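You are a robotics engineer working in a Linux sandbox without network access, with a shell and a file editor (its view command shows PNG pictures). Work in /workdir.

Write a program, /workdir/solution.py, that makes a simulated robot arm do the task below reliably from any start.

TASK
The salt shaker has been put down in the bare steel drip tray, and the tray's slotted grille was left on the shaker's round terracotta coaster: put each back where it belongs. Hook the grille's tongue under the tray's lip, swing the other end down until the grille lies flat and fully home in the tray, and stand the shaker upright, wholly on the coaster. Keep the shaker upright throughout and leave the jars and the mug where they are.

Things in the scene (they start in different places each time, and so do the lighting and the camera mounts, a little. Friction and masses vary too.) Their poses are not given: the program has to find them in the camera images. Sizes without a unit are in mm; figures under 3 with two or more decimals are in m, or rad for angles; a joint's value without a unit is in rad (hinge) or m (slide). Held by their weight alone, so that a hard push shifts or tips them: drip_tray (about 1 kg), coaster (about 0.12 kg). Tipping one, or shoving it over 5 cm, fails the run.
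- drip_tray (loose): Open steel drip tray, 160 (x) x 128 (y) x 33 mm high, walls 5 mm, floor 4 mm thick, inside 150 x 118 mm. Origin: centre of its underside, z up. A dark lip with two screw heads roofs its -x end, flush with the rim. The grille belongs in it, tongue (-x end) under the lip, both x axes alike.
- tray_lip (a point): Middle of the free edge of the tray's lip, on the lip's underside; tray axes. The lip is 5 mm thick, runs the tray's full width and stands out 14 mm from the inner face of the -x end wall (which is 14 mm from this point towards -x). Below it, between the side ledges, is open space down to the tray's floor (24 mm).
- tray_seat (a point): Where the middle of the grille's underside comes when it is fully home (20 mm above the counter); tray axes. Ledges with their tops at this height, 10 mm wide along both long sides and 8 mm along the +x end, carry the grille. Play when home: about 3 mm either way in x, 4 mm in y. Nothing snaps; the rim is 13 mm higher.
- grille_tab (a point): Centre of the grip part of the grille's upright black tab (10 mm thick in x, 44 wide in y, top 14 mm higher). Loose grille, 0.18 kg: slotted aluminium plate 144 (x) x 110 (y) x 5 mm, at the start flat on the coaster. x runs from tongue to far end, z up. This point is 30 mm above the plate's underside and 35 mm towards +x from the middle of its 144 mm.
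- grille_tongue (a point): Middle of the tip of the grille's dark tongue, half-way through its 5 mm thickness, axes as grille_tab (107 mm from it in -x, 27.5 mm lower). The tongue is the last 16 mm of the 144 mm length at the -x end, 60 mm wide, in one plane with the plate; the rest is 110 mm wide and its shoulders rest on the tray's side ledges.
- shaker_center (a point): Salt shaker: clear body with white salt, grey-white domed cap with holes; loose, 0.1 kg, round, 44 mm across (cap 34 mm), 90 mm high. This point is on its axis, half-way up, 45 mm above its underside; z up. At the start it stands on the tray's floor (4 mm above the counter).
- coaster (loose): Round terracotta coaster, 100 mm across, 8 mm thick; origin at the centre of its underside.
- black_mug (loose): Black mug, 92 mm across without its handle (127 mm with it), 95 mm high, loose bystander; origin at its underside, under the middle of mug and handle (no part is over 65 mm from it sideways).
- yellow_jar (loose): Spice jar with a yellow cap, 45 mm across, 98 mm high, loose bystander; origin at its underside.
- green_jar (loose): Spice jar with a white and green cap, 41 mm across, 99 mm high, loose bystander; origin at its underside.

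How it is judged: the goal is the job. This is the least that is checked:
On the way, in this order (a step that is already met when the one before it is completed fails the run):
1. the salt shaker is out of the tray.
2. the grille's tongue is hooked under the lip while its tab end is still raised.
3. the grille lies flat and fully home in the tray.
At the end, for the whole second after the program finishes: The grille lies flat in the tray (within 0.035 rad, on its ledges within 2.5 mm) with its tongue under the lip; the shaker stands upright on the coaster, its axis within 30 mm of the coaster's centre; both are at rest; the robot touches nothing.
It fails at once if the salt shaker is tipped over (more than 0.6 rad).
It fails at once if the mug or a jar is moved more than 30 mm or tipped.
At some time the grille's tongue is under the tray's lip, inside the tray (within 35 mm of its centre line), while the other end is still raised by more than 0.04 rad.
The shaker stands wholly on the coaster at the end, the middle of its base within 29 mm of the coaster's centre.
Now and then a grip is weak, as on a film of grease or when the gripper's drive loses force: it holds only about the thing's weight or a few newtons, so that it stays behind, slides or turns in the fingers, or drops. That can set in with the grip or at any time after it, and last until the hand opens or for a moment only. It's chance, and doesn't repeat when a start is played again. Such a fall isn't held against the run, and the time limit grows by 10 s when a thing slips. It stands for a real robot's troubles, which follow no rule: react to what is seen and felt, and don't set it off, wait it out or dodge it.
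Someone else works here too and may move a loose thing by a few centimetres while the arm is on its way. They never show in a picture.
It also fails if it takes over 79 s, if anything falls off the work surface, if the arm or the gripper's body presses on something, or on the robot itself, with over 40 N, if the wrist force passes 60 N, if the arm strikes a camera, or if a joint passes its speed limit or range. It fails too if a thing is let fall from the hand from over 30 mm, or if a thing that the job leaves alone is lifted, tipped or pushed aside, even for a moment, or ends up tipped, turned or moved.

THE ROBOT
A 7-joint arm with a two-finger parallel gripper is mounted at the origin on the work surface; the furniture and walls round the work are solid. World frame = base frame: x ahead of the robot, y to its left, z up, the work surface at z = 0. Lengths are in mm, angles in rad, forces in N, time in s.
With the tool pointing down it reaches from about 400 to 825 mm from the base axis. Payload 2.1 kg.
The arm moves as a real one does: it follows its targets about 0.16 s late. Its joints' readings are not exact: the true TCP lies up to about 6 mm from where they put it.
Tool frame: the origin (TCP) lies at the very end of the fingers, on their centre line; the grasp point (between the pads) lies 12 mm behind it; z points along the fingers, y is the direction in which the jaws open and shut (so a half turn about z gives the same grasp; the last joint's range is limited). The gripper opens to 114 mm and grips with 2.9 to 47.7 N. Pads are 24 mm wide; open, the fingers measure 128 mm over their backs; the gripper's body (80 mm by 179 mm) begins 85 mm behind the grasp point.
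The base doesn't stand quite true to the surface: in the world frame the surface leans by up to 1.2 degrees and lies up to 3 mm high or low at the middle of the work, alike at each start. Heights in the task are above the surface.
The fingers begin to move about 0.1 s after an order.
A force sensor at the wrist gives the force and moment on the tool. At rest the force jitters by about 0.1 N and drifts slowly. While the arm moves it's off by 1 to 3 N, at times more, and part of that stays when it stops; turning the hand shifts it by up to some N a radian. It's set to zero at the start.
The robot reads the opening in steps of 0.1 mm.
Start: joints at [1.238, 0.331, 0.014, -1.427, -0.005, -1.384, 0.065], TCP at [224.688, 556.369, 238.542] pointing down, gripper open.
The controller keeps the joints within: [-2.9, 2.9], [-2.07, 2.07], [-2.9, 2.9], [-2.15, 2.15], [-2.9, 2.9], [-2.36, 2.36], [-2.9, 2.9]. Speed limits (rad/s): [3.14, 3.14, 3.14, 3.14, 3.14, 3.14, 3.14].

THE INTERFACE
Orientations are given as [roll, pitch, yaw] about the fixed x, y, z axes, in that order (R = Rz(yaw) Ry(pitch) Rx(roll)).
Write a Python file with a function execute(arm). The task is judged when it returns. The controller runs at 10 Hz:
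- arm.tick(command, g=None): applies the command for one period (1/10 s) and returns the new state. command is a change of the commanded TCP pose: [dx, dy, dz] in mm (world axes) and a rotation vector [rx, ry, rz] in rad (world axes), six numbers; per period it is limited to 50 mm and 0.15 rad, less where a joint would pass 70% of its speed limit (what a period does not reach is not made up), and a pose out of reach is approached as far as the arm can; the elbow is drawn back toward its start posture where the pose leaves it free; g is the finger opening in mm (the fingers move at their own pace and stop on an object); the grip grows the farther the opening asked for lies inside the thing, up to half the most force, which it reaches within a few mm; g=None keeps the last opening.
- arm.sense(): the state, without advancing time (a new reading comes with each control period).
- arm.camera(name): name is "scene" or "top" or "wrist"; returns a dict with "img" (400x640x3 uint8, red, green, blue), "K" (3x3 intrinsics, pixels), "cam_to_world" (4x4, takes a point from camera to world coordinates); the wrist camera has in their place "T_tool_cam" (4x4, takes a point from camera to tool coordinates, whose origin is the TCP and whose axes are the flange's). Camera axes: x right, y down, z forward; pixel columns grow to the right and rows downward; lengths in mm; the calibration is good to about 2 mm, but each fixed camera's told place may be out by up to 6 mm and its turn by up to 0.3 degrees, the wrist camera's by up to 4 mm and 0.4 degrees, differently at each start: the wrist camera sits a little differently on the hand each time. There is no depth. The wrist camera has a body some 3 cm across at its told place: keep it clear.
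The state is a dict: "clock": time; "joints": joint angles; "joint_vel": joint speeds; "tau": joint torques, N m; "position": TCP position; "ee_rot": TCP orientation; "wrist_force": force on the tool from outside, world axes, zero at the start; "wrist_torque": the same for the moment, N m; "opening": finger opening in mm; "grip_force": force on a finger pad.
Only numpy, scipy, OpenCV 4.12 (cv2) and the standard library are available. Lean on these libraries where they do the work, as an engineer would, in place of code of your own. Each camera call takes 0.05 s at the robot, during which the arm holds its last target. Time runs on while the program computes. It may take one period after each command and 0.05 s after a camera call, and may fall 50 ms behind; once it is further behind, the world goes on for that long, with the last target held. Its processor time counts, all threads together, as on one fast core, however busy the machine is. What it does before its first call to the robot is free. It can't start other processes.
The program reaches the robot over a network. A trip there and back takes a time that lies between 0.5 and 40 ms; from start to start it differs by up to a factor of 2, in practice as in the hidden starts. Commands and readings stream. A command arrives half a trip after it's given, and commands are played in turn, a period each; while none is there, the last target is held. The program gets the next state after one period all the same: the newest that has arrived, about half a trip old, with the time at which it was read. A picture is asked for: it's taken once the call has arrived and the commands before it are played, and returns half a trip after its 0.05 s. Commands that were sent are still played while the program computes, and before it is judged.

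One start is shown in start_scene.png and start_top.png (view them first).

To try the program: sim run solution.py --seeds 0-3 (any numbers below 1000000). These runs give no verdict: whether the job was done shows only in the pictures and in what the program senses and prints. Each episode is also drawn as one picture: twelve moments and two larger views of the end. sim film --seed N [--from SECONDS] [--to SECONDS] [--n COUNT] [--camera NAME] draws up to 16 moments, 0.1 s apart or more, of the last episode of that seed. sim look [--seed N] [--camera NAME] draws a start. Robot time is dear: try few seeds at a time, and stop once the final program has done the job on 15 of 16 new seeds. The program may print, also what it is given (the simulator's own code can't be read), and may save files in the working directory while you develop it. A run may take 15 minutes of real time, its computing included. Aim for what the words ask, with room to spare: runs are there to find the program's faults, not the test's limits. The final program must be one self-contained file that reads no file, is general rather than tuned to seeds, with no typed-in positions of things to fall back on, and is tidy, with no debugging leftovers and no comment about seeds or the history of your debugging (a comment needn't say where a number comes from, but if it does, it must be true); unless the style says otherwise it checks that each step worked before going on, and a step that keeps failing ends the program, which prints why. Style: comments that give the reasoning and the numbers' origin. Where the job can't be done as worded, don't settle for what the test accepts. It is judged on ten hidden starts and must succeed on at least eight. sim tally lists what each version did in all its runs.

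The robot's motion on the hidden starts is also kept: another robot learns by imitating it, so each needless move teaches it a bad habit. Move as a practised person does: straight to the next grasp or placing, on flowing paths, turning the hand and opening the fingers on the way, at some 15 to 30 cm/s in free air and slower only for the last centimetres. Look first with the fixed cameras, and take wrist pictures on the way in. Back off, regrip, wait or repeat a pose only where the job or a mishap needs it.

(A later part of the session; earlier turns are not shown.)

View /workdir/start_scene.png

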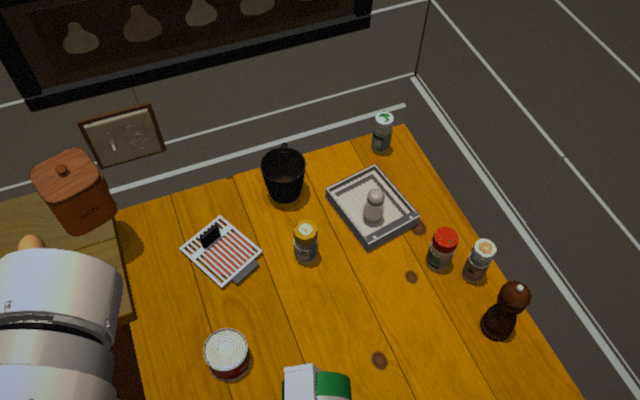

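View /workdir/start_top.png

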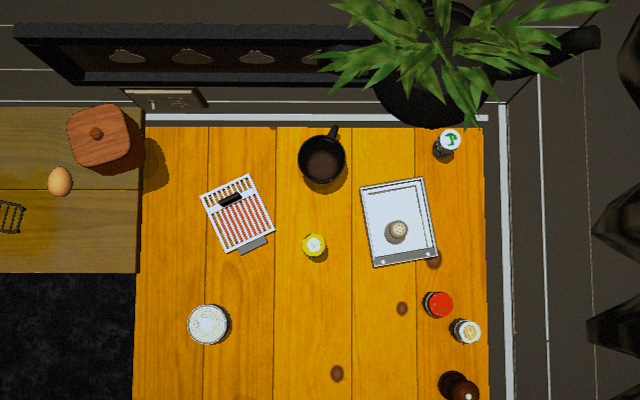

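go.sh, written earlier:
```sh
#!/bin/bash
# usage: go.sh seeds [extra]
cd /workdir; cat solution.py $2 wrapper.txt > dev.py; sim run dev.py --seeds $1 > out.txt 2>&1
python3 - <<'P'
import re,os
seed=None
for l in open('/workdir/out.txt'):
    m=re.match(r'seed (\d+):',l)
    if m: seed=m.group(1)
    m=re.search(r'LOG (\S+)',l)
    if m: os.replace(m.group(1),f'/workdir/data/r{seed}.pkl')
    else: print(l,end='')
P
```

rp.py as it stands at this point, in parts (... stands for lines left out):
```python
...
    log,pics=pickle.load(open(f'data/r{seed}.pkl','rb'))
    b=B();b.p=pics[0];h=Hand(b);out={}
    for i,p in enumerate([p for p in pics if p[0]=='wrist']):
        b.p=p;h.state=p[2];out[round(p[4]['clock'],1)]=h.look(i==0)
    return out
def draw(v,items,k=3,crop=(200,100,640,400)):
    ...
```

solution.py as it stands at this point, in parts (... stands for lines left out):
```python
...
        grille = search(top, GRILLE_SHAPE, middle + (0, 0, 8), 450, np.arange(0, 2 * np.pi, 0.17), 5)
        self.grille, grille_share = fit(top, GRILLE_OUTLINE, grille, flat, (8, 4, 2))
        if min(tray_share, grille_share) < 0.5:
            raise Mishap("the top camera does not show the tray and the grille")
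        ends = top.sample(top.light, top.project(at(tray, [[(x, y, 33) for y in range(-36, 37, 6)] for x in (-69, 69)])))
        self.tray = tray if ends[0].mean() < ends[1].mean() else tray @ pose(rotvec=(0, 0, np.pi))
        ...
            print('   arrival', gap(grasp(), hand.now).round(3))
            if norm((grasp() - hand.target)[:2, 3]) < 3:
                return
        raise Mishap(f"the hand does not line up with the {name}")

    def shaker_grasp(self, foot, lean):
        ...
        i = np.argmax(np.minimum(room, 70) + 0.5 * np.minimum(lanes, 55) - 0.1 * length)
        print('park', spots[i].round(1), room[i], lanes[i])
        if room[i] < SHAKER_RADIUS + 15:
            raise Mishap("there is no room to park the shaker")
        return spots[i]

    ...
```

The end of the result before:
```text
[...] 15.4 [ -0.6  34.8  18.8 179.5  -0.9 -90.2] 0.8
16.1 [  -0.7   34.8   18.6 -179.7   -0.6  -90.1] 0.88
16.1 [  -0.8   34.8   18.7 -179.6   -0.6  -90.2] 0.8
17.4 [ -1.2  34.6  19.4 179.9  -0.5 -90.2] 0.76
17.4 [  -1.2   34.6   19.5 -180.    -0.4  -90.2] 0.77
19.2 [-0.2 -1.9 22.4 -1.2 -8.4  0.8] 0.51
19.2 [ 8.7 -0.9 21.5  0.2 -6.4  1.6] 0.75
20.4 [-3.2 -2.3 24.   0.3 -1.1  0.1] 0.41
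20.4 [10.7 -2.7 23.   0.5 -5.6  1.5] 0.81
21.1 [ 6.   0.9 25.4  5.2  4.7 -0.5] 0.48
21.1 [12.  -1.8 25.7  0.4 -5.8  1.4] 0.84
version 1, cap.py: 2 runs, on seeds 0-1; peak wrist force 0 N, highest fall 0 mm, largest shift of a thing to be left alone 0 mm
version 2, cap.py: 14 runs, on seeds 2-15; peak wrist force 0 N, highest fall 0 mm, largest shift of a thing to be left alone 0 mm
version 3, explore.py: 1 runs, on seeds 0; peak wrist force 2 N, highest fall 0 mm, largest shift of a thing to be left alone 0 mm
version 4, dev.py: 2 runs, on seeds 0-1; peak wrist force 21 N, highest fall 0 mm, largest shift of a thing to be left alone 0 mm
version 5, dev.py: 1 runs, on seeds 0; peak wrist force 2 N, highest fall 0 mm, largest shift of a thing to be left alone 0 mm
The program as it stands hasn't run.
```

```bash
cd /workdir; cat > solution.py <<'E'
"""Put the grille back in the drip tray and the salt shaker back on its coaster.

Each thing occupies the other's place, so the shaker is first parked on free counter between the two,
then the grille is hooked into the tray, then the shaker goes onto the coaster.

The top camera gives the layout; the wrist camera refines each pose on the way in, by fitting the
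thing's known edges to the picture. Every step ends with a check and is repeated from what is then seen.
Lengths are in mm and angles in rad. Poses are 4x4 matrices. The grille's origin is the middle of its
underside; the shaker is given by the middle of its base, the coaster by the middle of its top.
"""
import cv2
import numpy as np
from scipy.spatial.transform import Rotation

cv2.setNumThreads(1)  # the time of all threads counts

# The arm
PERIOD = 0.1
START_TCP = (224.688, 556.369, 238.542)  # the robot's stated start, from which the commands count
WRIST = 340.0  # TCP to wrist centre, fitted to the joint readings
NEAREST = 412.0  # near the counter, the elbow's limit keeps the wrist centre about this far from the base axis
FAST, CARRY, SLOW, HOOK, CREEP = 270.0, 190.0, 110.0, 45.0, 12.0  # mm/s
ACCEL = 600.0  # mm/s^2
LEVER = 190.0  # mm of path that a radian counts for: at FAST a turn stays under 0.15 rad a period
TOUCH = 2.0  # N; in slow motion the force reading scatters by about 0.5 N
BUMP = 12.0  # N; more than turning and accelerating shift the reading by
FIRM = 15.0  # N; a sound grip reads about 23.5 N

# The job
CLEAR = 125.0  # passing height: the jars and the mug are up to 99 mm high
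SHAKER_HEIGHT, SHAKER_RADIUS = 90.0, 22.0
HOLE_RING = 5.9  # the cap has a hole on its axis and six at this radius (measured in wrist pictures)
# Fingertips' height on the shaker. It tapers there (35 mm across, the cap 33 mm), so the opening tells
# at once if it slides, and it hangs from above its middle.
SHAKER_GRIP = 48.0
TAB_GRIP = 15.0  # fingertips above the grille's underside: 10 mm off the plate, 29 mm of tab between the pads
SHAKER_OPEN, TAB_OPEN = 64.0, 38.0  # 14 mm to spare on either side
# The lower edge of the grille's shoulders in the tray's frame. At ENTRY_X the tongue's tip passes the lip
# by 7 mm. SLIDE_Z lies between the ledges (20 mm) and the height at which the tongue meets the lip (23 mm).
ENTRY_X, HOME_X, HOVER_Z, SLIDE_Z, SEAT_Z = -38.0, -56.3, 58.0, 21.3, 20.0
TRIES = 5

inv, norm = np.linalg.inv, np.linalg.norm


class Mishap(Exception):
    """A step has gone wrong."""


# ---------------------------------------------------------------- geometry

def pose(p=(0, 0, 0), rotvec=(0, 0, 0)):
    T = np.eye(4)
    T[:3, :3] = Rotation.from_rotvec(rotvec).as_matrix()
    T[:3, 3] = p
    return T


def at(T, p):
    return np.asarray(p, float) @ T[:3, :3].T + T[:3, 3]


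def gap(A, B):
    """Shift and rotation vector from A to B, in A's axes."""
    D = inv(A) @ B
    return np.r_[D[:3, 3], Rotation.from_matrix(D[:3, :3]).as_rotvec()]


def yaw_of(T):
    return np.arctan2(T[1, 0], T[0, 0])


def raised(T, dz):
    return pose((0, 0, dz)) @ T


def at_height(T, z):
    return raised(T, z - T[2, 3])


def apart(A, B):
    """Level distance between two poses."""
    return norm((A - B)[:2, 3])


def outside(T, half, points):
    """Level distance of points from a rectangle of the given half sizes about T."""
    return norm(np.maximum(np.abs(at(inv(T), points)[..., :2]) - half, 0), axis=-1)


def pointing_down(p, yaw, lean=0.0):
    """Tool pose with the fingers down; a lean moves the wrist towards the tool's +x."""
    return pose(p, (0, 0, yaw)) @ pose(rotvec=(np.pi, 0, 0)) @ pose(rotvec=(0, -lean, 0))


def tool_pose(state):
    return pose(state["position"], Rotation.from_euler("xyz", state["ee_rot"]).as_rotvec())


def grid(half, step):
    return np.meshgrid(*[np.arange(-half, half + 1) * step] * 2)


# ---------------------------------------------------------------- models of the things

def edge_points(segments, step):
    """Rows of (point, tangent, outward direction, depth of the side wall below the edge)."""
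    rows = []
    for a, b, out, depth in segments:
        a, b = np.array(a, float), np.array(b, float)
        n = max(1, int(norm(b - a) / step))
        rows += [np.r_[a + u * (b - a), (b - a) / norm(b - a), out, depth] for u in (np.arange(n) + 0.5) / n]
    return np.array(rows)


def box_sides(x0, x1, y0, y1, height, inset=3, sign=1):
    """Upper edges of a box (-y, +y, -x, +x), short of the corners; sign -1 makes it a hole."""
    z = height
    return [((x0 + inset, y0, z), (x1 - inset, y0, z), (0, -sign, 0), z),
            ((x0 + inset, y1, z), (x1 - inset, y1, z), (0, sign, 0), z),
            ((x0, y0 + inset, z), (x0, y1 - inset, z), (-sign, 0, 0), z),
            ((x1, y0 + inset, z), (x1, y1 - inset, z), (sign, 0, 0), z)]


def box_corners(xs, ys, zs):
    return np.array([(x, y, z) for x in xs for y in ys for z in zs], float)


TRAY_HALF, GRILLE_HALF = (80, 64), (72, 55)
TRAY_EDGES = edge_points(box_sides(-80, 80, -64, 64, 33), 4)
GRILLE_OUTLINE = edge_points(
    [side for i, side in enumerate(box_sides(-56, 72, -55, 55, 5)) if i != 2]
    + box_sides(-72, -56, -30, 30, 5)[:3]
    + [((-56, 33 * s, 5), (-56, 53 * s, 5), (-1, 0, 0), 5) for s in (-1, 1)], 4)
# Ten slots, cut in two by the bar that carries the tab (measured in wrist pictures), and the tongue's root.
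SLOT_PITCH = 10.12
GRILLE_EDGES = np.r_[
    GRILLE_OUTLINE,
    edge_points([side for y in (np.arange(10) - 4.5) * SLOT_PITCH for x0, x1 in ((-49.5, 28), (42, 65.5))
                 for side in box_sides(x0, x1, y - 2.35, y + 2.35, 5, inset=2, sign=-1)], 18),
    edge_points([((-56, -28, 5), (-56, 28, 5), (-1, 0, 0), 0)], 4)]
# For the coarse search: rectangles (x0, x1, half width), width of the solid border, height of the outline.
TRAY_SHAPE = ([(-80, 80, 64)], 20, 18)
GRILLE_SHAPE = ([(-56, 72, 55), (-72, -40, 30)], 7, 3)
# Convex solids, a little oversize, to mask what a thing hides.
GRILLE_SOLIDS = [box_corners((-57, 73), (-56, 56), (0, 5)), box_corners((-73, -56), (-31, 31), (0, 5))]
SHAKER_SOLIDS = [np.array([(r * np.cos(a), r * np.sin(a), z) for a in np.arange(12) * np.pi / 6
                           for r, z in ((24, 0), (18, SHAKER_HEIGHT))])]


def finger_edges(opening):
    """The fingers' backs and the pads' edges in the tool frame (triangulated from wrist pictures)."""
    segments = []
    for s in (-1, 1):
        y = s * opening / 2
        segments += [((11.5, y + s * 6.9, -3), (11.5, y + s * 11.0, -85), (0, s, 0), 0),
                     ((9, y, -1), (-9, y, -1), (0, -s, 0), 0),
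                     ((-11.5, y, -4), (-11.5, y, -54), (0, -s, 0), 0)]
    return edge_points(segments, 2.5)


def finger_solids(opening):
    y = opening / 2
    finger = np.r_[box_corners((-13, 13), (y - 1, y + 8), (1,)), box_corners((-13, 13), (y - 1, y + 13), (-95,))]
    carriage = box_corners((-18, 20), (y - 2, y + 33), (-90, -125))
    return [solid * (1, s, 1) for solid in (finger, carriage) for s in (-1, 1)]


# ---------------------------------------------------------------- vision

class View:
    """A picture with its camera pose T. The counter is orange and the things sought are grey, so the
    layer `wood` (red minus blue over brightness: 1 on the counter, 0 on grey) outlines them in any shadow."""

    def __init__(self, img, K, T):
        self.K, self.T = np.asarray(K, float), np.asarray(T, float)
        red, self.green, self.blue = cv2.split(img.astype(np.float32))
        self.light = red + self.green + self.blue
        self.log_light = np.log(self.light + 20)
        self.tint = red - self.blue
        warm = self.tint / (self.light + 15)
        counter = warm[::4, ::4][warm[::4, ::4] > 0.22]
        self.wood = warm / (np.median(counter) if counter.size else 1)
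        self.clear = np.ones(img.shape[:2], np.float32)
        self.tool = None  # for a wrist picture, the tool's pose when it was taken

    def project(self, points):
        p = at(inv(self.T), points) @ self.K.T
        return p[..., :2] / np.maximum(p[..., 2:], 1)

    def hide(self, T, solids):
        for solid in solids:
            cv2.fillConvexPoly(self.clear, cv2.convexHull(self.project(at(T, solid)).round().astype(np.int32)), 0)

    @staticmethod
    def sample(layer, uv):
        uv = uv.astype(np.float32)
        return cv2.remap(layer, uv.reshape(len(uv), -1, 2), None, cv2.INTER_LINEAR).reshape(uv.shape[:-1])

    def plan(self, layer, centre, half, step):
        """A layer as seen from above in the xy plane of the pose `centre`, at `step` mm a cell."""
        corner = centre @ pose((-half * step, -half * step, 0))
        H = self.K @ (inv(self.T) @ corner)[:3, [0, 1, 3]] @ np.diag([step, step, 1])
        return cv2.warpPerspective(layer, H, (2 * half + 1,) * 2, flags=cv2.INTER_LINEAR | cv2.WARP_INVERSE_MAP)

    def redness(self):
        """How much redder in hue than the counter: about 0.3 on terracotta."""
        hue = cv2.blur(self.green - self.blue, (3, 3)) / np.maximum(cv2.blur(self.tint, (3, 3)), 8)
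        counter = hue[::4, ::4][self.wood[::4, ::4] > 0.8]
        return (np.median(counter) if counter.size else 0) - hue


COLOUR = ("colour",)  # grey against the counter: the silhouette
ANY_CUE = ("colour", "shade")  # also a top face against something darker, for the grille over the tray


def measure_edges(view, edges, T, reach, cue):
    """Look across each model edge, up to `reach` pixels either way, for the edge in the picture."""
    p, tangent, out = edges[:, :3].copy(), edges[:, 3:6], edges[:, 6:9]
    if cue == "colour":
        layer, linear = view.wood, view.tint
        # Where a side wall faces the camera, its foot makes the silhouette.
        p[:, 2] -= edges[:, 9] * (np.sum((at(inv(T), view.T[:3, 3]) - p) * out, 1) > 0)
    else:
        layer, linear = -4 * view.log_light, -view.light
    uv, ahead, aside = view.project(at(T, np.stack([p, p + tangent, p + out])))
    normal = (ahead - uv) @ [[0, 1], [-1, 0]]
    normal *= (np.sign(np.sum(normal * (aside - uv), 1)) / (norm(normal, axis=1) + 1e-9))[:, None]
    t = np.arange(-reach - 1, reach + 1.01, 0.5)
    line = uv[:, None] + t[:, None] * normal[:, None]
    clear = view.sample(view.clear, line) > 0.99
    seen = clear[:, len(t) // 2]
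    level = view.sample(layer, line)
    rise = (level[:, 4:] - level[:, :-4]) * (clear[:, 4:] & clear[:, :-4])
    t = t[2:-2]
    best = np.argmax(np.minimum(rise, 0.7) * (1 - 0.4 * np.abs(t) / reach) + 0.1 * np.tanh(rise), 1)
    found = rise[np.arange(len(p)), best] > 0.25
    # The exact place comes from a layer that mixes linearly; a ratio would be drawn to the dark side.
    across = t[best, None] + np.arange(-2, 2.01, 0.5)
    mix = view.sample(linear, uv[:, None] + across[..., None] * normal[:, None])
    mix = np.clip((mix - mix[:, :1]) / np.maximum(mix[:, -1:] - mix[:, :1], 5), 0, 1)
    return p, normal, t[best] + 2.25 - 0.5 * mix.sum(1), found, seen


def fit(view, edges, guess, sigma, reaches, start=None, cues=COLOUR):
    """Robust Gauss-Newton fit of a pose to the picture's edges, held to `guess` by the spreads `sigma`.
    Returns the pose and the share of the visible model edges that the picture bears out."""
    T = guess if start is None else start
    prior = np.diag(1 / np.square(sigma))
    for reach in reaches:
        p, normal, offset, found, seen = map(
            np.concatenate, zip(*[measure_edges(view, edges, T, reach, cue) for cue in cues]))
        C = inv(view.T) @ T
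        q = at(C, p)
        slope = np.c_[normal, -np.sum(normal * q[:, :2], 1) / q[:, 2]] * (view.K[0, 0] / q[:, 2:]) @ C[:3, :3]
        J = np.c_[slope, np.cross(p, slope)]
        away, step = gap(guess, T), np.zeros(6)
        for scale in np.maximum(reach / np.array([0.7, 1.2, 2, 3]), 1.0):
            w = found / (1 + ((offset - J @ step) / scale) ** 2) ** 2 / np.sqrt(scale)
            step = np.linalg.solve(J.T * w @ J + prior, J.T * w @ offset - prior @ away)
        T = T @ pose(step[:3], step[3:])
    good = (found & (np.abs(offset - J @ step) < 1.2)).reshape(len(cues), -1).any(0)
    return T, good.sum() / max(seen.sum() / len(cues), 0.3 * len(edges))


def best_match(plan, stencil, step):
    scores = cv2.matchTemplate(plan.astype(np.float32), stencil.astype(np.float32), cv2.TM_CCORR)
    _, score, _, cell = cv2.minMaxLoc(scores)
    return score, np.r_[(np.array(cell) - len(scores) // 2) * step, 0]


def disc_stencil(radius, ring, step):
    r = np.hypot(*grid(int((radius + ring) / step), step))
    inside, around = r < radius, (r > radius) & (r < radius + ring)
    return inside / inside.sum() - around / around.sum()


def search(view, shape, centre, span, yaws, step=4.0):
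    """Coarse pose of a flat-lying grey shape with counter around it."""
    rects, border, height = shape
    half = int(120 / step)
    plan = view.plan((np.clip(view.wood, 0, 1) - 0.5) * view.clear, raised(pose(centre), height),
                     half + int(span / step), step)
    matches = []
    for yaw in yaws:
        x, y = grid(half, step)
        x, y = np.cos(yaw) * x + np.sin(yaw) * y, np.abs(np.cos(yaw) * y - np.sin(yaw) * x)
        out = np.min([np.maximum(np.maximum(x0 - x, x - x1), y - w) for x0, x1, w in rects], 0)
        inside, around = (out < 0) & (out > -border), (out > 0) & (out < 12)
        matches.append(best_match(plan, around / around.sum() - inside / inside.sum(), step) + (yaw,))
    _, shift, yaw = max(matches, key=lambda match: match[0])
    return pose(centre + shift, (0, 0, yaw))


def track(view, shape, edges, T, sigma):
    """Refine a pose by the silhouette; if that fits badly the thing may have been moved, so search about."""
    fits = [fit(view, edges, T, sigma, (14, 7, 3, 2))]
    if fits[0][1] < 0.8:
        rough = search(view, shape, T[:3, 3], 72, yaw_of(T) + np.arange(-3, 4) * 0.12)
        start = pose(rough[:3, 3], (0, 0, yaw_of(rough) - yaw_of(T))) @ pose(-T[:3, 3]) @ T
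        fits.append(fit(view, edges, start, sigma, (14, 7, 3, 2)))
    return max(fits, key=lambda f: f[1])


def best_grille(view, starts):
    """The best fit of the whole grille from several starting poses. A true fit has a share of 0.7 or more,
    a false one about 0.5; one that is a slot out to the side comes close, so both neighbours are tried."""
    def refine(G, reaches):
        return fit(view, GRILLE_EDGES, G, (10, 10, 10, 0.1, 0.1, 0.1), reaches, cues=ANY_CUE)

    fits = sorted((refine(G, (7, 4, 2)) for G in starts), key=lambda f: -f[1])
    if fits[0][1] < 0.85:
        fits = [refine(G @ pose((0, k * SLOT_PITCH, 0)), (5, 3, 2)) for G, _ in fits[:3] for k in (0, -1, 1)]
    return max(fits, key=lambda f: f[1])


def grille_guesses(view, near, span):
    """Starting poses for a grille that may lie anywhere about `near`: a dark spot may be its tab,
    and the stripes around that spot give its x axis but for a half turn."""
    step = 1.5
    half, level = int(span / step), pose(near + (0, 0, 40))
    light = view.plan(view.log_light, level, half, step)
    clear = cv2.erode(view.plan(view.clear, level, half, step), np.ones((5, 5), np.uint8))
    dx, dy = cv2.Sobel(light, cv2.CV_32F, 1, 0), cv2.Sobel(light, cv2.CV_32F, 0, 1)
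    weight = clear / (dx * dx + dy * dy + 0.1)
    cos2, sin2 = (cv2.GaussianBlur(layer * weight, (0, 0), 16) for layer in (dx * dx - dy * dy, 2 * dx * dy))
    around = cv2.GaussianBlur(light * clear, (0, 0), 12) / (cv2.GaussianBlur(clear, (0, 0), 12) + 1e-3)
    score = cv2.GaussianBlur((around - light) * clear, (0, 0), 4) * np.hypot(cos2, sin2)
    eye = view.T[:3, 3]
    for _ in range(4):
        u, v = cv2.minMaxLoc(score)[3]
        cv2.circle(score, (u, v), 16, 0, -1)
        ray = at(level, ((u - half) * step, (v - half) * step, 0)) - eye
        yaw = np.arctan2(sin2[v, u], cos2[v, u]) / 2 + np.pi / 2
        tabs = [eye + ray * (near[2] + z + 25 - eye[2]) / ray[2] for z in (3, 18, 33)]
        yield [pose(tab, (0, 0, yaw + turn)) @ pose((-35, y, -25))
               for tab in tabs for turn in (0, np.pi) for y in (-10, -5, 0, 5, 10)]


def find_cap(view, near, span):
    """Match the pattern of the shaker's seven holes at the height of `near`. Returns score and place.
    A true match scores about 0.2 or more; slots and ragged shadows reach about 0.12."""
    step, margin = 0.5, 24
    half = int(span / step) + margin
    size = 2 * (half - margin) + 1
    light = cv2.GaussianBlur(view.plan(view.log_light, pose(near), half, step), (0, 0), 0.7)
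    dots = np.minimum(cv2.morphologyEx(light, cv2.MORPH_BLACKHAT, np.ones((7, 7), np.uint8)), 0.25)
    grey = view.plan(view.clear * (view.wood < 0.55), pose(near), half, step)
    holes = cv2.dilate(dots * grey, np.ones((3, 3), np.uint8))

    def ring(layer, radius, angles):
        cells = np.round(margin + radius / step * np.c_[np.sin(angles), np.cos(angles)]).astype(int)
        return sum(layer[i:i + size, j:j + size] for i, j in cells)

    six = np.arange(6) * np.pi / 3
    score = np.max([ring(holes, HOLE_RING, six + turn) / 7 - ring(holes, HOLE_RING, six + turn + np.pi / 6) / 6
                    for turn in np.arange(6) * np.pi / 18], 0) + ring(holes, 0, [0]) / 7
    score -= ring(dots + 0.1 * (1 - grey), 10.5, np.arange(12) * np.pi / 6) / 12  # plain cap around the holes
    _, best, _, cell = cv2.minMaxLoc(cv2.blur(score, (3, 3)))
    return best, near + np.r_[(np.array(cell) - size // 2) * step, 0]


def find_coaster(view, near):
    """Match a terracotta disc; the score is about the part of it that is seen."""
    clay = np.clip(view.redness() / 0.25, 0, 1) * (view.wood > 0.45)
    score, shift = best_match(view.plan((clay - 0.5) * view.clear, pose(near), 66, 2.0), disc_stencil(50, 12, 2.0), 2.0)
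    return score, near + shift


# ---------------------------------------------------------------- motion

class Hand:
    """Moves the tool along smooth paths and keeps watch on force and grip."""

    def __init__(self, arm):
        self.arm = arm
        self.state = arm.sense()
        self.target = pointing_down(START_TCP, yaw_of(self.now))
        self.velocity = np.zeros(6)
        self.force = np.zeros(3)  # smoothed reading, the zero for the next move
        self.mount = None  # correction of the wrist camera's told place
        self.watch = None  # called every period; raises a Mishap when the grip fails

    @property
    def now(self):
        return tool_pose(self.state)

    def step(self, T, opening=None):
        move = np.r_[T[:3, 3] - self.target[:3, 3],
                     Rotation.from_matrix(T[:3, :3] @ self.target[:3, :3].T).as_rotvec()]
        self.state = self.arm.tick(move, opening)
        self.target, self.velocity = T, move * np.repeat([1, LEVER], 3) / PERIOD
        self.force += 0.4 * (self.state["wrist_force"] - self.force)
        if self.watch:
            self.watch()

    def hold(self, opening=None):
        self.step(self.target, opening)

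    def ease_off(self):
        """The arm runs 0.16 s behind, so on contact the target is already too far in: take it back."""
        self.step(pose(self.now[:3, 3] - self.target[:3, 3] + (0, 0, 0.5)) @ self.target)
        self.velocity = np.zeros(6)

    def path(self, vias, speed, end_speed):
        """Yield (pose, distance left) for each period of a path through (pose, corner radius) pairs.
        Position and rotation are treated as one curve, so the hand turns on the way."""
        origin = self.target[:3, :3]
        points = [np.r_[T[:3, 3], LEVER * Rotation.from_matrix(T[:3, :3] @ origin.T).as_rotvec()]
                  for T in [self.target] + [via[0] for via in vias]]
        radii = [via[1] for via in vias]
        lead = min(0.15 * norm(self.velocity), 0.3 * norm(points[1] - points[0]))
        if lead > 2:  # leave in the direction the hand is already going
            points.insert(1, points[0] + lead * self.velocity / norm(self.velocity))
            radii.insert(0, lead)
        line, u = [points[0]], np.linspace(0, 1, 25)[:, None]
        for corner, onward, radius in zip(points[1:-1], points[2:], radii):
            back, on = line[-1] - corner, onward - corner
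            back, on = back * min(1, radius / (norm(back) + 1e-9)), on * min(0.6, radius / (norm(on) + 1e-9))
            line += list(corner + (1 - u) ** 2 * back + u ** 2 * on)
        line = np.array(line + [points[-1]])
        along = np.r_[0, np.cumsum(norm(np.diff(line, axis=0), axis=1) + 1e-6)]
        s, ds = np.linspace(0, along[-1], max(int(along[-1] / 2), 8), retstep=True)
        line = np.stack([np.interp(s, along, column) for column in line.T], 1)
        # Squared speed, limited in the bends, then by speeding up, then by (gentler) braking.
        bend = norm(np.gradient(np.gradient(line, ds, axis=0), ds, axis=0), axis=1)
        v2 = np.minimum(speed ** 2, 1.5 * ACCEL / (bend + 1e-9))
        v2[0], v2[-1] = norm(self.velocity) ** 2, end_speed ** 2
        v2 = np.minimum.accumulate(v2 - 2 * ACCEL * s) + 2 * ACCEL * s
        v2 = np.minimum.accumulate((v2 + 1.4 * ACCEL * s)[::-1])[::-1] - 1.4 * ACCEL * s
        v = np.sqrt(np.maximum(v2, 0))
        t = np.r_[0, np.cumsum(2 * ds / (v[1:] + v[:-1] + 1e-9))]
        for x in np.interp(np.linspace(0, t[-1], int(t[-1] / PERIOD + 0.9) + 1)[1:], t, s):
            row = np.array([np.interp(x, s, column) for column in line.T])
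            T = pose(row[:3], row[3:] / LEVER)
            T[:3, :3] = T[:3, :3] @ origin
            yield T, s[-1] - x

    def glide(self, vias, speed=FAST, opening=None, until=None, end_speed=0.0, give=False):
        """Follow a path, or its first part if `until(distance left)` comes true, in which case True is
        returned. With `give` the path shifts away from whatever the hand touches."""
        zero, shift = self.force.copy(), np.zeros(3)
        for T, left in self.path(vias, speed, end_speed):
            self.step(pose(shift) @ T, opening)
            push = self.state["wrist_force"] - zero
            if give:
                shift += np.clip(0.12 * (push - np.clip(push, -1.2, 1.2)), -0.6, 0.6)
            if until and until(left):
                return True
            if norm(push) > BUMP or norm(shift) > 5:
                self.ease_off()
                raise Mishap("the hand met something")
        self.velocity *= end_speed / (norm(self.velocity) + 1e-9)
        return False

    def route(self, goal, height):
        """Up to `height`, across and down, with wide corners. A long way bends around the base."""
        here = self.target
        if apart(here, goal) < 15 and norm(gap(here, goal)[3:]) < 0.3:
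            return [(goal, 0)]
        vias = [(at_height(here, height), 45)] if here[2, 3] < height - 10 else []
        if apart(here, goal) > 450:
            half = gap(here, goal) / 2
            middle = here @ pose(half[:3], half[3:])
            middle[:2, 3] *= (norm(here[:2, 3]) + norm(goal[:2, 3])) / 2 / norm(middle[:2, 3])
            vias.append((at_height(middle, max(here[2, 3], height)), 400))
        return vias + [(at_height(goal, height), 70), (goal, 0)]

    def look(self):
        """A wrist picture, placed in the world and with the hand itself masked."""
        before = self.state
        shot = self.arm.camera("wrist")
        self.state = after = self.arm.sense()
        # The picture is taken 0.05 s before the state that follows it.
        part = np.clip(1 - 0.05 / max(after["clock"] - before["clock"], 0.05), 0, 1)
        move = gap(tool_pose(before), tool_pose(after)) * part
        opening = before["opening"] + part * (after["opening"] - before["opening"])
        view = View(shot["img"], shot["K"], shot["T_tool_cam"])
        if self.mount is None and opening > 60:
            # The camera sits up to 4 mm from its told place: the fingers in the picture show by how much.
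            fingers, share = fit(view, finger_edges(opening), np.eye(4), (2.5,) * 3 + (0.002,) * 3, (8, 4, 2))
            dbg('mount', fmt(fingers), share)
            if share > 0.55:
                self.mount = inv(fingers)
        view.tool = tool_pose(before) @ pose(move[:3], move[3:])
        view.T = view.tool @ (view.T if self.mount is None else self.mount @ view.T)
        view.hide(view.tool, finger_solids(opening))
        view.clear[int(view.project(at(view.tool, (40, 0, -140)))[1]) - 8:] = 0  # the gripper's body
        return view

    def resync(self):
        """With the arm at rest: if it could not follow (out of reach), count on from where it is."""
        if norm((self.now - self.target)[:3, 3]) > 3:
            self.target = self.now

    def close(self, opening):
        """Close towards `opening`; returns the opening at which the fingers stop."""
        for i in range(15):
            last = self.state["opening"]
            self.hold(opening)
            if self.state["grip_force"] > FIRM or (i > 2 and last - self.state["opening"] < 0.5):
                break
        self.hold()
        self.resync()
        return self.state["opening"]

    def release(self, opening):
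        self.watch = None
        loose = min(self.state["opening"] + 12, opening - 1)
        for _ in range(15):
            self.hold(opening)
            if self.state["opening"] > loose:
                return
        raise Mishap("the fingers do not open")

    def set_down(self, vias, goal, empty, early=3.0, late=7.0):
        """Lower the thing held until it is felt to stand, which should be at the tool pose `goal`.
        It creeps from `early` above to `late` below that, and stops if the opening falls to `empty`."""
        self.watch = None

        def lost(_):
            return self.state["opening"] < empty

        if self.target[2, 3] > goal[2, 3] + early or vias:
            if self.glide(vias + [(raised(goal, early), 0)], SLOW, until=lost, end_speed=CREEP):
                return
        zero = self.force[2]
        if self.glide([(at_height(self.target, goal[2, 3] - late), 0)], CREEP if early < 6 else 2 * CREEP,
                      until=lambda left: lost(left) or self.state["wrist_force"][2] - zero > TOUCH):
            self.ease_off()
        dbg('set down', round(self.state['clock'], 1), round(self.now[2, 3] - goal[2, 3], 1))


# ---------------------------------------------------------------- the job

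class Job:
    def __init__(self, arm):
        """Survey the counter with the top camera, which is good to about 10 mm."""
        self.hand = Hand(arm)
        shot = arm.camera("top")
        self.top = top = View(shot["img"], shot["K"], shot["cam_to_world"])
        flat, ahead = (30, 30, 1, 1e-3, 1e-3, 0.3), np.array([550.0, 0, 0])  # the arm's reach lies about here
        tray = search(top, TRAY_SHAPE, ahead, 450, np.arange(0, np.pi, 0.17), 5)
        tray, tray_share = fit(top, TRAY_EDGES, tray, flat, (8, 4, 2))
        grille = search(top, GRILLE_SHAPE, ahead + (0, 0, 8), 450, np.arange(0, 2 * np.pi, 0.17), 5)
        self.grille, grille_share = fit(top, GRILLE_OUTLINE, grille, flat, (8, 4, 2))
        if min(tray_share, grille_share) < 0.5:
            raise Mishap("the top camera does not show the tray and the grille")
        # The lip is the darker end of the tray.
        ends = at(tray, [[(x, y, 33) for y in range(-36, 37, 6)] for x in (-69, 69)])
        lip, far = top.sample(top.light, top.project(ends)).mean(1)
        self.tray = tray if lip < far else tray @ pose(rotvec=(0, 0, np.pi))
        # The shaker is a little warmer in colour than the steel around it.
        level = self.tray @ pose((0, 0, 55))
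        plan = top.plan(top.wood, level, 26, 2.0)
        plan = np.clip(plan - np.median(plan), -0.08, 0.08)
        self.shaker = at(level, best_match(plan, disc_stencil(20, 4, 2.0), 2.0)[1] - (0, 0, 51))
        self.coaster = self.grille[:3, 3].copy()
        # All else that is not bare counter counts as a tall thing to keep away from.
        top.hide(self.tray, [box_corners((-86, 86), (-70, 70), (0, 33))])
        top.hide(self.grille, [box_corners((-78, 78), (-61, 61), (0, 5))])
        taken = ((cv2.blur(top.wood, (3, 3)) < 0.75) | (top.redness() > 0.2)) & (top.clear > 0)
        taken = cv2.morphologyEx(taken.astype(np.uint8), cv2.MORPH_OPEN, np.ones((3, 3), np.uint8))
        self.room = cv2.distanceTransform(1 - taken, cv2.DIST_L2, 5) * top.T[2, 3] / top.K[0, 0]
        self.surveyed = False  # whether the wrist camera has measured the tray
        self.grille_moved = False
        dbg('top', fmt(self.tray), fmt(self.grille), self.shaker.round(1))

    # ------------------------------------------------------------ what is where

    def room_at(self, points):
        """Distance to the nearest tall thing, less 8 mm: the yellow cap's edge passes for counter."""
        return self.top.sample(self.room, self.top.project(points)) - 8

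    def counter_z(self, p):
        """The counter leans, so its height is interpolated between the tray and the coaster."""
        a, b = self.tray[:3, 3], self.coaster - (0, 0, 8)
        return a[2] + (b - a)[2] * np.dot((p - a)[:2], (b - a)[:2]) / norm((b - a)[:2]) ** 2

    def free_around(self, points):
        """Distance to the tray, the grille and the tall things."""
        return np.min([outside(self.tray, TRAY_HALF, points), outside(self.grille, GRILLE_HALF, points),
                       self.room_at(points)], 0)

    def footing(self, p):
        """The point below p on which the shaker can stand flat, or None."""
        x, y, _ = at(inv(self.tray), p)
        from_coaster = norm((p - self.coaster)[:2])
        if not self.grille_moved and -38 < x < 44 and abs(y) < 26:  # clear of the lip and the ledges
            return at(self.tray, (x, y, 4))
        if self.grille_moved and from_coaster < 26:
            return np.r_[p[:2], self.coaster[2]]
        if from_coaster > 76 and self.free_around(p[None])[0] > SHAKER_RADIUS + 10:
            return np.r_[p[:2], self.counter_z(p)]
        return None

    def parking_spot(self):
        """Roomy counter within reach that makes both of the shaker's trips short and free of tall things."""
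        x, y = grid(40, 6.0)
        spots = np.c_[x.ravel(), y.ravel(), np.zeros(x.size)] + (self.tray[:3, 3] + self.coaster) / 2
        spots = spots[norm(spots[:, :2], axis=1) > NEAREST + 10]
        room = np.min([self.room_at(spots), outside(self.tray, TRAY_HALF, spots) - 15,
                       outside(self.grille, GRILLE_HALF, spots) - 15], 0)
        u = np.linspace(0, 1, 16)[:, None, None]
        lanes = np.min([self.room_at(spots + u * (end - spots)).min(0) for end in (self.shaker, self.coaster)], 0)
        length = norm(spots - self.shaker, axis=1) + norm(spots - self.coaster, axis=1)
        best = np.argmax(np.minimum(room, 70) + 0.5 * np.minimum(lanes, 55) - 0.1 * length)
        if room[best] < SHAKER_RADIUS + 10:
            raise Mishap("there is no room to park the shaker")
        return np.r_[spots[best, :2], self.counter_z(spots[best])]

    def see_tray(self, view, sigma=(30, 30, 6, 0.01, 0.01, 0.2)):
        tray, share = track(view, TRAY_SHAPE, TRAY_EDGES, self.tray, sigma)
        dbg('  tray', round(self.hand.state['clock'], 1), fmt(tray), round(share, 2))
        if share > 0.7:
            self.tray, self.surveyed = tray, True
        return share > 0.7

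    def see_grille(self, view, thorough=True):
        sigma = (30, 30, 8, 0.02, 0.02, 0.2)
        grille, share = track(view, GRILLE_SHAPE, GRILLE_OUTLINE, self.grille, sigma)
        dbg('  grille', round(self.hand.state['clock'], 1), fmt(grille), round(share, 2))
        if share > 0.8:
            grille, _ = fit(view, GRILLE_EDGES, grille, sigma, (2, 2))
        elif not thorough or not self.find_grille(view):
            return False
        else:
            return True
        self.grille = grille
        if not self.grille_moved and norm((grille[:3, 3] - self.coaster)[:2]) < 80:
            self.coaster = grille[:3, 3].copy()
        return True

    def find_grille(self, view):
        """For a grille that is not on bare counter, or not where it was."""
        fits = [best_grille(view, [self.grille])]
        near = np.r_[self.grille[:2, 3], self.counter_z(self.grille[:3, 3])]
        if fits[0][1] < 0.7:
            for starts in grille_guesses(view, near, 210):
                fits.append(best_grille(view, starts))
                if fits[-1][1] > 0.75:
                    break
        grille, share = max(fits, key=lambda f: f[1])
        dbg('  find grille', round(self.hand.state['clock'], 1), fmt(grille), round(share, 2), len(fits))
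        if share > 0.62:
            self.grille = grille
        return share > 0.62

    def see_shaker(self, view, span=60):
        score, cap = find_cap(view, self.shaker + (0, 0, SHAKER_HEIGHT), span)
        dbg('  cap', round(self.hand.state['clock'], 1), cap, round(score, 2))
        if score > 0.15:
            self.shaker = cap - (0, 0, SHAKER_HEIGHT)
        return score > 0.15

    def see_coaster(self, view):
        score, coaster = find_coaster(view, self.coaster)
        dbg('  coaster', coaster, round(score, 2))
        if score > 0.45:
            self.coaster = coaster
        return score > 0.45

    def look_around(self, name, near, see):
        """Find a lost thing from above, with the fingers wide and out of the picture's middle."""
        hand = self.hand
        hand.release(SHAKER_OPEN)
        for offset in ((0, 0), (-80, 0), (0, 80), (0, -80)):
            vantage = pointing_down((near[0], near[1], 185), yaw_of(hand.target)) @ pose(offset + (0,))
            hand.glide(hand.route(vantage, 185), opening=110)
            hand.hold()
            if see(hand.look()):
                return
        raise Mishap(f"the {name} is not to be seen")

    # ------------------------------------------------------------ grasping

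    def reach_for(self, name, grasp, see, opening, above, height):
        """Bring the open fingers around a thing. `grasp()` is the tool pose for its latest sighting;
        `above` that pose the fingertips are still clear of the thing, wherever it has been moved to."""
        hand = self.hand
        if apart(hand.target, grasp()) > 10 or norm(gap(hand.target, grasp())[3:]) > 0.25:
            if hand.target[2, 3] < grasp()[2, 3] + above and apart(hand.target, grasp()) < 60:
                hand.glide([(at_height(hand.target, grasp()[2, 3] + above), 0)], CARRY)
                height = hand.target[2, 3]
            if not self.surveyed:
                hand.glide(hand.route(raised(grasp(), above), height), until=lambda left: left < 110)
                see(hand.look())
            # The fingers may widen at once, but narrow only when they are clear of the last thing.
            hand.glide(hand.route(raised(grasp(), above), height), opening=max(opening, SHAKER_OPEN), end_speed=SLOW)
            if not see(hand.look()):
                self.look_around(name, grasp()[:3, 3], see)
                raise Mishap(f"the {name} was not where expected")
        for _ in range(3):
            goal = grasp()
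            height = hand.target[2, 3] - goal[2, 3]
            vias = [(goal, 0)]
            if height > 15:  # line up before the fingers pass the thing's top
                far_off = apart(hand.target, goal) > 8
                hand.velocity *= not far_off
                vias.insert(0, (goal @ pose((0, 0, -height * (1 if far_off else 0.6))), 10))
            hand.glide(vias, SLOW, opening)
            hand.hold()
            if not see(hand.look()):
                self.look_around(name, goal[:3, 3], see)
                raise Mishap(f"the {name} was not between the fingers")
            miss = gap(grasp(), hand.now)
            dbg('  arrival', miss)
            if norm(miss[:2]) < 3.5 and abs(miss[2]) < 6 and norm(miss[3:]) < 0.06:
                return
            if apart(hand.target, grasp()) > 10:
                hand.glide([(raised(hand.target, above), 0)], SLOW)
            else:
                hand.hold()
                hand.resync()
        raise Mishap(f"the hand does not line up with the {name}")

    # ------------------------------------------------------------ the shaker

    def move_shaker(self, aim, see_place):
        """Take the shaker to the point `aim()`. `see_place` updates, from a wrist picture, what that depends on."""
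        hand = self.hand
        # Close to the base, leaning the hand outwards about the jaws' axis keeps the wrist within reach.
        lean = max(0.0, (NEAREST + 10 - min(norm(self.shaker[:2]), norm(aim()[:2]))) / WRIST)

        def grasp(foot=None):
            foot = self.shaker if foot is None else foot
            return pointing_down(foot + (0, 0, SHAKER_GRIP), np.arctan2(foot[1], foot[0]), lean)

        def see(view):
            if self.grille_moved:
                self.see_coaster(view)
            elif outside(self.tray, TRAY_HALF, self.shaker) == 0:
                was = self.tray
                if self.see_tray(view):
                    self.shaker = at(self.tray, np.r_[at(inv(was), self.shaker)[:2], 4])
            return self.see_shaker(view, 60 if view.tool[2, 3] < 170 else 150)

        self.reach_for("shaker", grasp, see, SHAKER_OPEN, SHAKER_HEIGHT + 12 - SHAKER_GRIP,
                       self.tray[2, 3] + (CLEAR + 10 if self.surveyed else 175))
        width = hand.close(25)
        dbg('closed', width, hand.state['grip_force'])
        if not 31 < width < 42:
            hand.release(SHAKER_OPEN)
            raise Mishap("the fingers did not close on the shaker")
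        held = inv(hand.now) @ pose(self.shaker)

        def watch():
            if hand.state["opening"] < width - 0.6 or hand.state["grip_force"] < FIRM:
                raise Mishap("the shaker is slipping")

        hand.watch = watch
        try:
            self.carry_shaker(held, grasp, aim, see_place)
        except Mishap as why:
            print(f"Setting the shaker down: {why}.")
            self.rescue_shaker(held, grasp, aim(), width)
        self.shaker = at(hand.now @ held, (0, 0, 0))
        foot = self.footing(self.shaker)
        if foot is not None and abs(foot[2] - self.shaker[2]) > 4:  # it did not hang as it was gripped
            self.shaker = foot
        hand.release(SHAKER_OPEN)
        view = hand.look()
        if not self.see_shaker(view, 25):
            self.shaker[2] = self.counter_z(self.shaker) + 4
            self.look_around("upright shaker", self.shaker, lambda view: self.see_shaker(view, 200))
            foot = self.footing(self.shaker)
            self.shaker = self.shaker if foot is None else foot
        elif self.grille_moved:
            view.hide(pose(self.shaker), SHAKER_SOLIDS)
            self.see_coaster(view)

    def carry_shaker(self, held, grasp, aim, see_place):
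        """Carry it no higher than the way demands: from there it would land upright if it slipped."""
        hand, goal = self.hand, aim()
        lane = np.linspace(self.shaker, goal, 30)
        height = 30.0  # enough to tell that it has come along before the hand moves sideways
        if outside(self.tray, TRAY_HALF, lane).min() < SHAKER_RADIUS + 8:
            height = 33 + 16
        if outside(self.grille, GRILLE_HALF, lane).min() < SHAKER_RADIUS + 8:
            height = 64 + 16  # the tab of the grille in the tray
        if self.room_at(lane).min() < SHAKER_RADIUS + 10:
            height = CLEAR
        z = max(self.counter_z(self.shaker), self.counter_z(goal)) + height + SHAKER_GRIP
        vias = [(at_height(hand.target, z), 14), (at_height(grasp(goal), z), 30), (raised(grasp(goal), 10), 0)]
        hand.glide(vias, CARRY, until=lambda left: left < 35 + height / 3)
        view = hand.look()
        view.hide(view.tool @ held, SHAKER_SOLIDS)
        see_place(view)
        goal = grasp(aim())
        if apart(hand.target, goal) > 60:
            hand.glide([(at_height(goal, hand.target[2, 3]), 0)], SLOW, until=lambda left: left < 30)
        hand.set_down([(at_height(goal, max(hand.target[2, 3] - 12, goal[2, 3] + 12)), 15)], goal, empty=30)

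    def rescue_shaker(self, held, grasp, goal, width):
        """Stand a slipping shaker on the nearest flat place along its way."""
        hand = self.hand
        hand.watch = None
        if apart(hand.now, grasp()) < 5:
            foot = self.shaker
        else:
            here = at(hand.target @ held, (0, 0, 0))
            feet = [self.footing(p) for p in np.linspace(self.shaker, goal, 50)] + [self.shaker]
            foot = min((p for p in feet if p is not None), key=lambda p: norm((p - here)[:2]))
        hand.velocity *= 0
        over = at_height(grasp(foot), hand.target[2, 3] if foot is not self.shaker else hand.now[2, 3])
        # It narrows by about 1 mm for every 3 mm it slides, until the pads hold only the cap.
        hand.glide([(over, 0)], CARRY, until=lambda left: hand.state["opening"] < 30)
        slid = 3 * (width - hand.state["opening"]) if hand.state["opening"] > 33.6 else 25
        if hand.state["opening"] > 30:
            hand.set_down([], grasp(foot), empty=30, early=slid + 3, late=3)

    def shaker_parked(self):
        return self.free_around(self.shaker[None])[0] > SHAKER_RADIUS + 16

    def park_shaker(self):
        spot = None

        def aim():
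            nonlocal spot
            if spot is None or self.free_around(spot[None])[0] < SHAKER_RADIUS + 25:
                spot = self.parking_spot()
            return np.r_[spot[:2], self.counter_z(spot)]

        def see_place(view):
            self.see_tray(view)
            self.see_grille(view, thorough=False)

        if not self.shaker_parked():
            self.move_shaker(aim, see_place)
        if not self.shaker_parked():
            raise Mishap("the shaker is not yet clear of the tray and the grille")

    def return_shaker(self):
        self.move_shaker(lambda: self.coaster, self.see_coaster)
        off = norm((self.shaker - self.coaster)[:2])
        dbg('off centre', off)
        if off > 15:  # it would overhang at 28 mm
            raise Mishap("the shaker is not yet in the middle of the coaster")
        self.hand.glide([(raised(self.hand.target, SHAKER_HEIGHT + 30 - SHAKER_GRIP), 0)], CARRY)

    # ------------------------------------------------------------ the grille

    def in_tray(self, x, z, tilt):
        """Grille pose with its shoulders' lower edge at x, z in the tray and its tab end raised by `tilt`."""
        return self.tray @ pose((x, 0, z), (0, -tilt, 0)) @ pose((56, 0, 0))

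    def grille_home(self):
        """It can lie level at the ledges' height only with its tongue under the lip;
        resting on the rim or the lip it is about 0.1 rad out of level and 6 mm higher."""
        off = gap(self.in_tray(-56, SEAT_Z, 0), self.grille)
        dbg('home', off)
        return bool(np.all(np.abs(off) < (6, 7, 4.5, 0.05, 0.045, 0.1)))

    def tab_grasp(self):
        """The pads lie on the tab's flat faces, which fixes the grille's tilt. Of the two ways round,
        take the one that turns the last joint least from its middle, here and at the tray."""
        def turn(G, side):
            angle = yaw_of(G) + side * np.pi / 2 - np.arctan2(G[1, 3], G[0, 3])
            return abs(np.angle(np.exp(1j * angle))) + 0.3 * side  # a bias, so that near ties do not flip

        side = min((-1, 1), key=lambda side: max(turn(self.grille, side), turn(self.tray, side)))
        return self.grille @ pointing_down((35, 0, TAB_GRIP), side * np.pi / 2)

    def fit_grille(self):
        hand = self.hand
        if self.grille[2, 2] < np.cos(0.6):
            raise Mishap("the grille leans too steeply to be taken by its tab")
        self.reach_for("grille", self.tab_grasp, self.see_grille, TAB_OPEN, 44 + 16 - TAB_GRIP,
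                       self.tray[2, 3] + CLEAR + 5)
        width = hand.close(0)
        dbg('closed', width, hand.state['grip_force'])
        view = hand.look()
        if not (8 < width < 13 and self.see_grille(view)):
            hand.release(TAB_OPEN)
            raise Mishap("the fingers did not close on the tab")
        held = inv(view.tool) @ self.grille
        self.grille_moved = True
        try:
            self.carry_grille(held, view)
        except Mishap as why:
            print(f"Letting go of the grille: {why}.")
            self.grille = hand.now @ held
            if hand.state["opening"] > 6:
                self.lower_grille()
        dropped = hand.state["opening"] < 6
        self.grille = hand.now @ held
        hand.release(TAB_OPEN)
        if dropped:
            self.grille = at_height(self.grille, self.counter_z(self.grille[:3, 3]) + 15)
            hand.glide([(raised(hand.target, 1), 0)], opening=SHAKER_OPEN)
        view = hand.look()
        if not self.find_grille(view):
            self.look_around("grille", at(self.grille, (35, 0, 0)), self.see_grille)
        elif outside(self.tray, TRAY_HALF, self.grille[:3, 3]) == 0:
            view.hide(self.grille, GRILLE_SOLIDS)
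            self.see_tray(view, (5, 5, 0.5, 0.002, 0.002, 0.05))
        if not self.grille_home():
            raise Mishap("the grille is not yet home")

    def lower_grille(self):
        """Put the grille down on what is below it, so that it can be gripped afresh."""
        hand = self.hand
        hand.watch = None
        hand.velocity *= 0
        centre = self.grille[:3, 3]
        over_tray = outside(self.tray, TRAY_HALF, centre) < 60
        rest = raised(hand.now, self.counter_z(centre) + (28 if over_tray else 8) - centre[2])
        hand.set_down([], rest, empty=6, early=25, late=8)

    def carry_grille(self, held, view):
        """From the grip to the seat. `held` is the grille's pose in the tool frame as seen in `view`."""
        hand = self.hand
        gripped, _ = best_grille(view, [view.tool @ held])
        gripped = inv(view.tool) @ gripped

        def slide(view):
            """How the grille has moved in the fingers since it was gripped."""
            G, share = fit(view, GRILLE_EDGES, view.tool @ gripped, (5, 5, 5, 0.05, 0.05, 0.05), (4, 2), cues=ANY_CUE)
            if share < 0.7:
                G, share = best_grille(view, [view.tool @ pose((0, 0, z)) @ gripped for z in (0, 7, 14, 21)])
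            dbg('  slide', gap(view.tool @ gripped, G), round(share, 2))
            if share < 0.58:
                raise Mishap("it is no longer seen in the fingers")
            return gap(view.tool @ gripped, G)

        def watch():
            if hand.state["opening"] < 6:
                raise Mishap("it has slipped out")
            if lifting and hand.state["grip_force"] < FIRM:
                raise Mishap("the grip is weak")

        # The far end must clear the rim, which takes 0.12 rad. Tilting draws the wrist towards the base,
        # so a near tray allows little more than that.
        tilt = np.clip((norm(at(self.tray, (35, 0, 0))[:2]) - NEAREST) / WRIST, 0.14, 0.2)
        near = outside(self.tray, TRAY_HALF, self.grille[:3, 3]) < 20
        lifting, hand.watch = not near, watch
        if near:
            self.unhook(held, tilt)
        else:
            # Lift, and make sure of the grip before passing over the shaker and the jars.
            height = max(self.tray[2, 3], self.coaster[2] - 8) + CLEAR + TAB_GRIP + 10
            hand.glide([(raised(hand.target, 45), 0)], CARRY, end_speed=SLOW)
            if norm(slide(hand.look())[:3]) > 3:
                raise Mishap("it slides in the fingers")
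            lifting = False
            hand.glide(hand.route(self.in_tray(ENTRY_X, HOVER_Z, tilt) @ inv(held), height), end_speed=HOOK)
        for _ in range(4):
            hover = self.in_tray(ENTRY_X, HOVER_Z, tilt) @ inv(held)
            if norm((hand.target - hover)[:3, 3]) > 1:
                hand.glide([(at_height(hover, max(hover[2, 3], hand.target[2, 3])), 15), (hover, 0)], SLOW)
                hand.hold()
            # Grille and tray are measured in one picture, so the camera's and the arm's errors cancel.
            view = hand.look()
            moved = slide(view)
            if norm(moved[:3]) > 14 or norm(moved[3:]) > 0.15:
                raise Mishap("it has slid too far in the fingers")
            if norm(moved[:3]) > 1.5 or norm(moved[3:]) > 0.02:
                held, gripped = (T @ pose(moved[:3], moved[3:]) for T in (held, gripped))
            view.hide(view.tool @ held, GRILLE_SOLIDS)
            if not self.see_tray(view, (30, 30, 1.0, 0.004, 0.004, 0.2)):
                self.look_past_grille(held)
            elif apart(hover, self.in_tray(ENTRY_X, HOVER_Z, tilt) @ inv(held)) < 8 and self.hook(held, tilt):
                return
        raise Mishap("it does not go into the tray")

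    def look_past_grille(self, held):
        """The grille hides too much of a tray that has been moved: rise and step aside to see it."""
        hand = self.hand
        aside = raised(hand.target, CLEAR - HOVER_Z + 10) @ pose((-80, 0, 0))
        hand.glide(hand.route(aside, aside[2, 3]), CARRY)
        hand.hold()
        view = hand.look()
        view.hide(view.tool @ held, GRILLE_SOLIDS)
        self.see_tray(view, (30, 30, 1.0, 0.004, 0.004, 0.2))

    def hook(self, held, tilt):
        """Down in front of the lip, forward until the tongue is under it, then swing down about the shoulders."""
        hand = self.hand

        def tool(x, z, tilt):
            return self.in_tray(x, z, tilt) @ inv(held)

        try:
            hand.glide([(tool(ENTRY_X, 44, tilt), 6), (tool(ENTRY_X, 30, tilt), 0)], 70, end_speed=HOOK)
            hand.glide([(tool(ENTRY_X, SLIDE_Z + 0.5, tilt), 4), (tool(HOME_X, SLIDE_Z, tilt), 3),
                        (tool(HOME_X, SLIDE_Z, 0), 0)], HOOK, end_speed=CREEP, give=True)
        except Mishap as why:
            if hand.state["opening"] < 6:
                raise
            print(f"Taking the grille out again: {why}.")
            self.unhook(held, tilt)
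            return False
        hand.set_down([], tool(HOME_X, SEAT_Z, 0), empty=6, early=5, late=4)
        return True

    def unhook(self, held, tilt):
        """Lift the grille off the tray without catching the lip: tab end up, draw it back, then rise."""
        hand = self.hand
        shoulders = hand.target @ held @ pose((-56, 0, 0))
        x, _, z = at(inv(self.tray), shoulders[:3, 3])
        tilted = shoulders @ pose(rotvec=(0, min(0.0, np.arcsin(shoulders[2, 0]) - tilt), 0))
        tilted = raised(tilted, 1) @ pose((56, 0, 0)) @ inv(held)
        drawn = pose(self.tray[:3, 0] * (max(0.0, ENTRY_X - x) if z < 28 else 0.0)) @ tilted
        hand.glide([(tilted, 3), (drawn, 4), (raised(drawn, max(HOVER_Z - z, 10)), 0)], 60)


def execute(arm):
    try:
        job = Job(arm)
    except Mishap as why:
        print(f"Stopped: {why}.")
        return
    for name, step in (("Parking the shaker", job.park_shaker), ("Fitting the grille", job.fit_grille),
                       ("Standing the shaker on the coaster", job.return_shaker)):
        for _ in range(TRIES):
            try:
                step()
                break
            except Mishap as why:
                print(f"{name}: {why}.")
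        else:
            print(f"Stopped: {name.lower()} failed {TRIES} times.")
            return
    print("Done: the grille is home and the shaker stands on its coaster.")


def dbg(*a): print(*a)
def fmt(T): return np.r_[T[:3, 3], np.degrees(Rotation.from_matrix(T[:3, :3]).as_euler('xyz'))].round(1)
E
sed -i 's/h.look(i==0)/h.look();out[round(p[4]["clock"],1)].img=p[3]["img"]/' rp.py
cat > t7.py <<'E'
from rp import *
import time
for seed,ts,near in ((1,(19.2,20.4,21.1),[400,-288,0.]),(0,(17.4,18.7,19.4),[450,30,3.]),(1,(7.8,11.1,11.7),[440,56,3.])):
  V=views(seed)
  for t in ts:
    v=V[t];t0=time.time()
    for st in grille_guesses(v,np.array(near)+[20,-30,0],210):
        G,s=best_grille(v,st);print(seed,t,fmt(G),round(s,2),round(time.time()-t0,2))
E
python3 t7.py; ./go.sh 0-2
```

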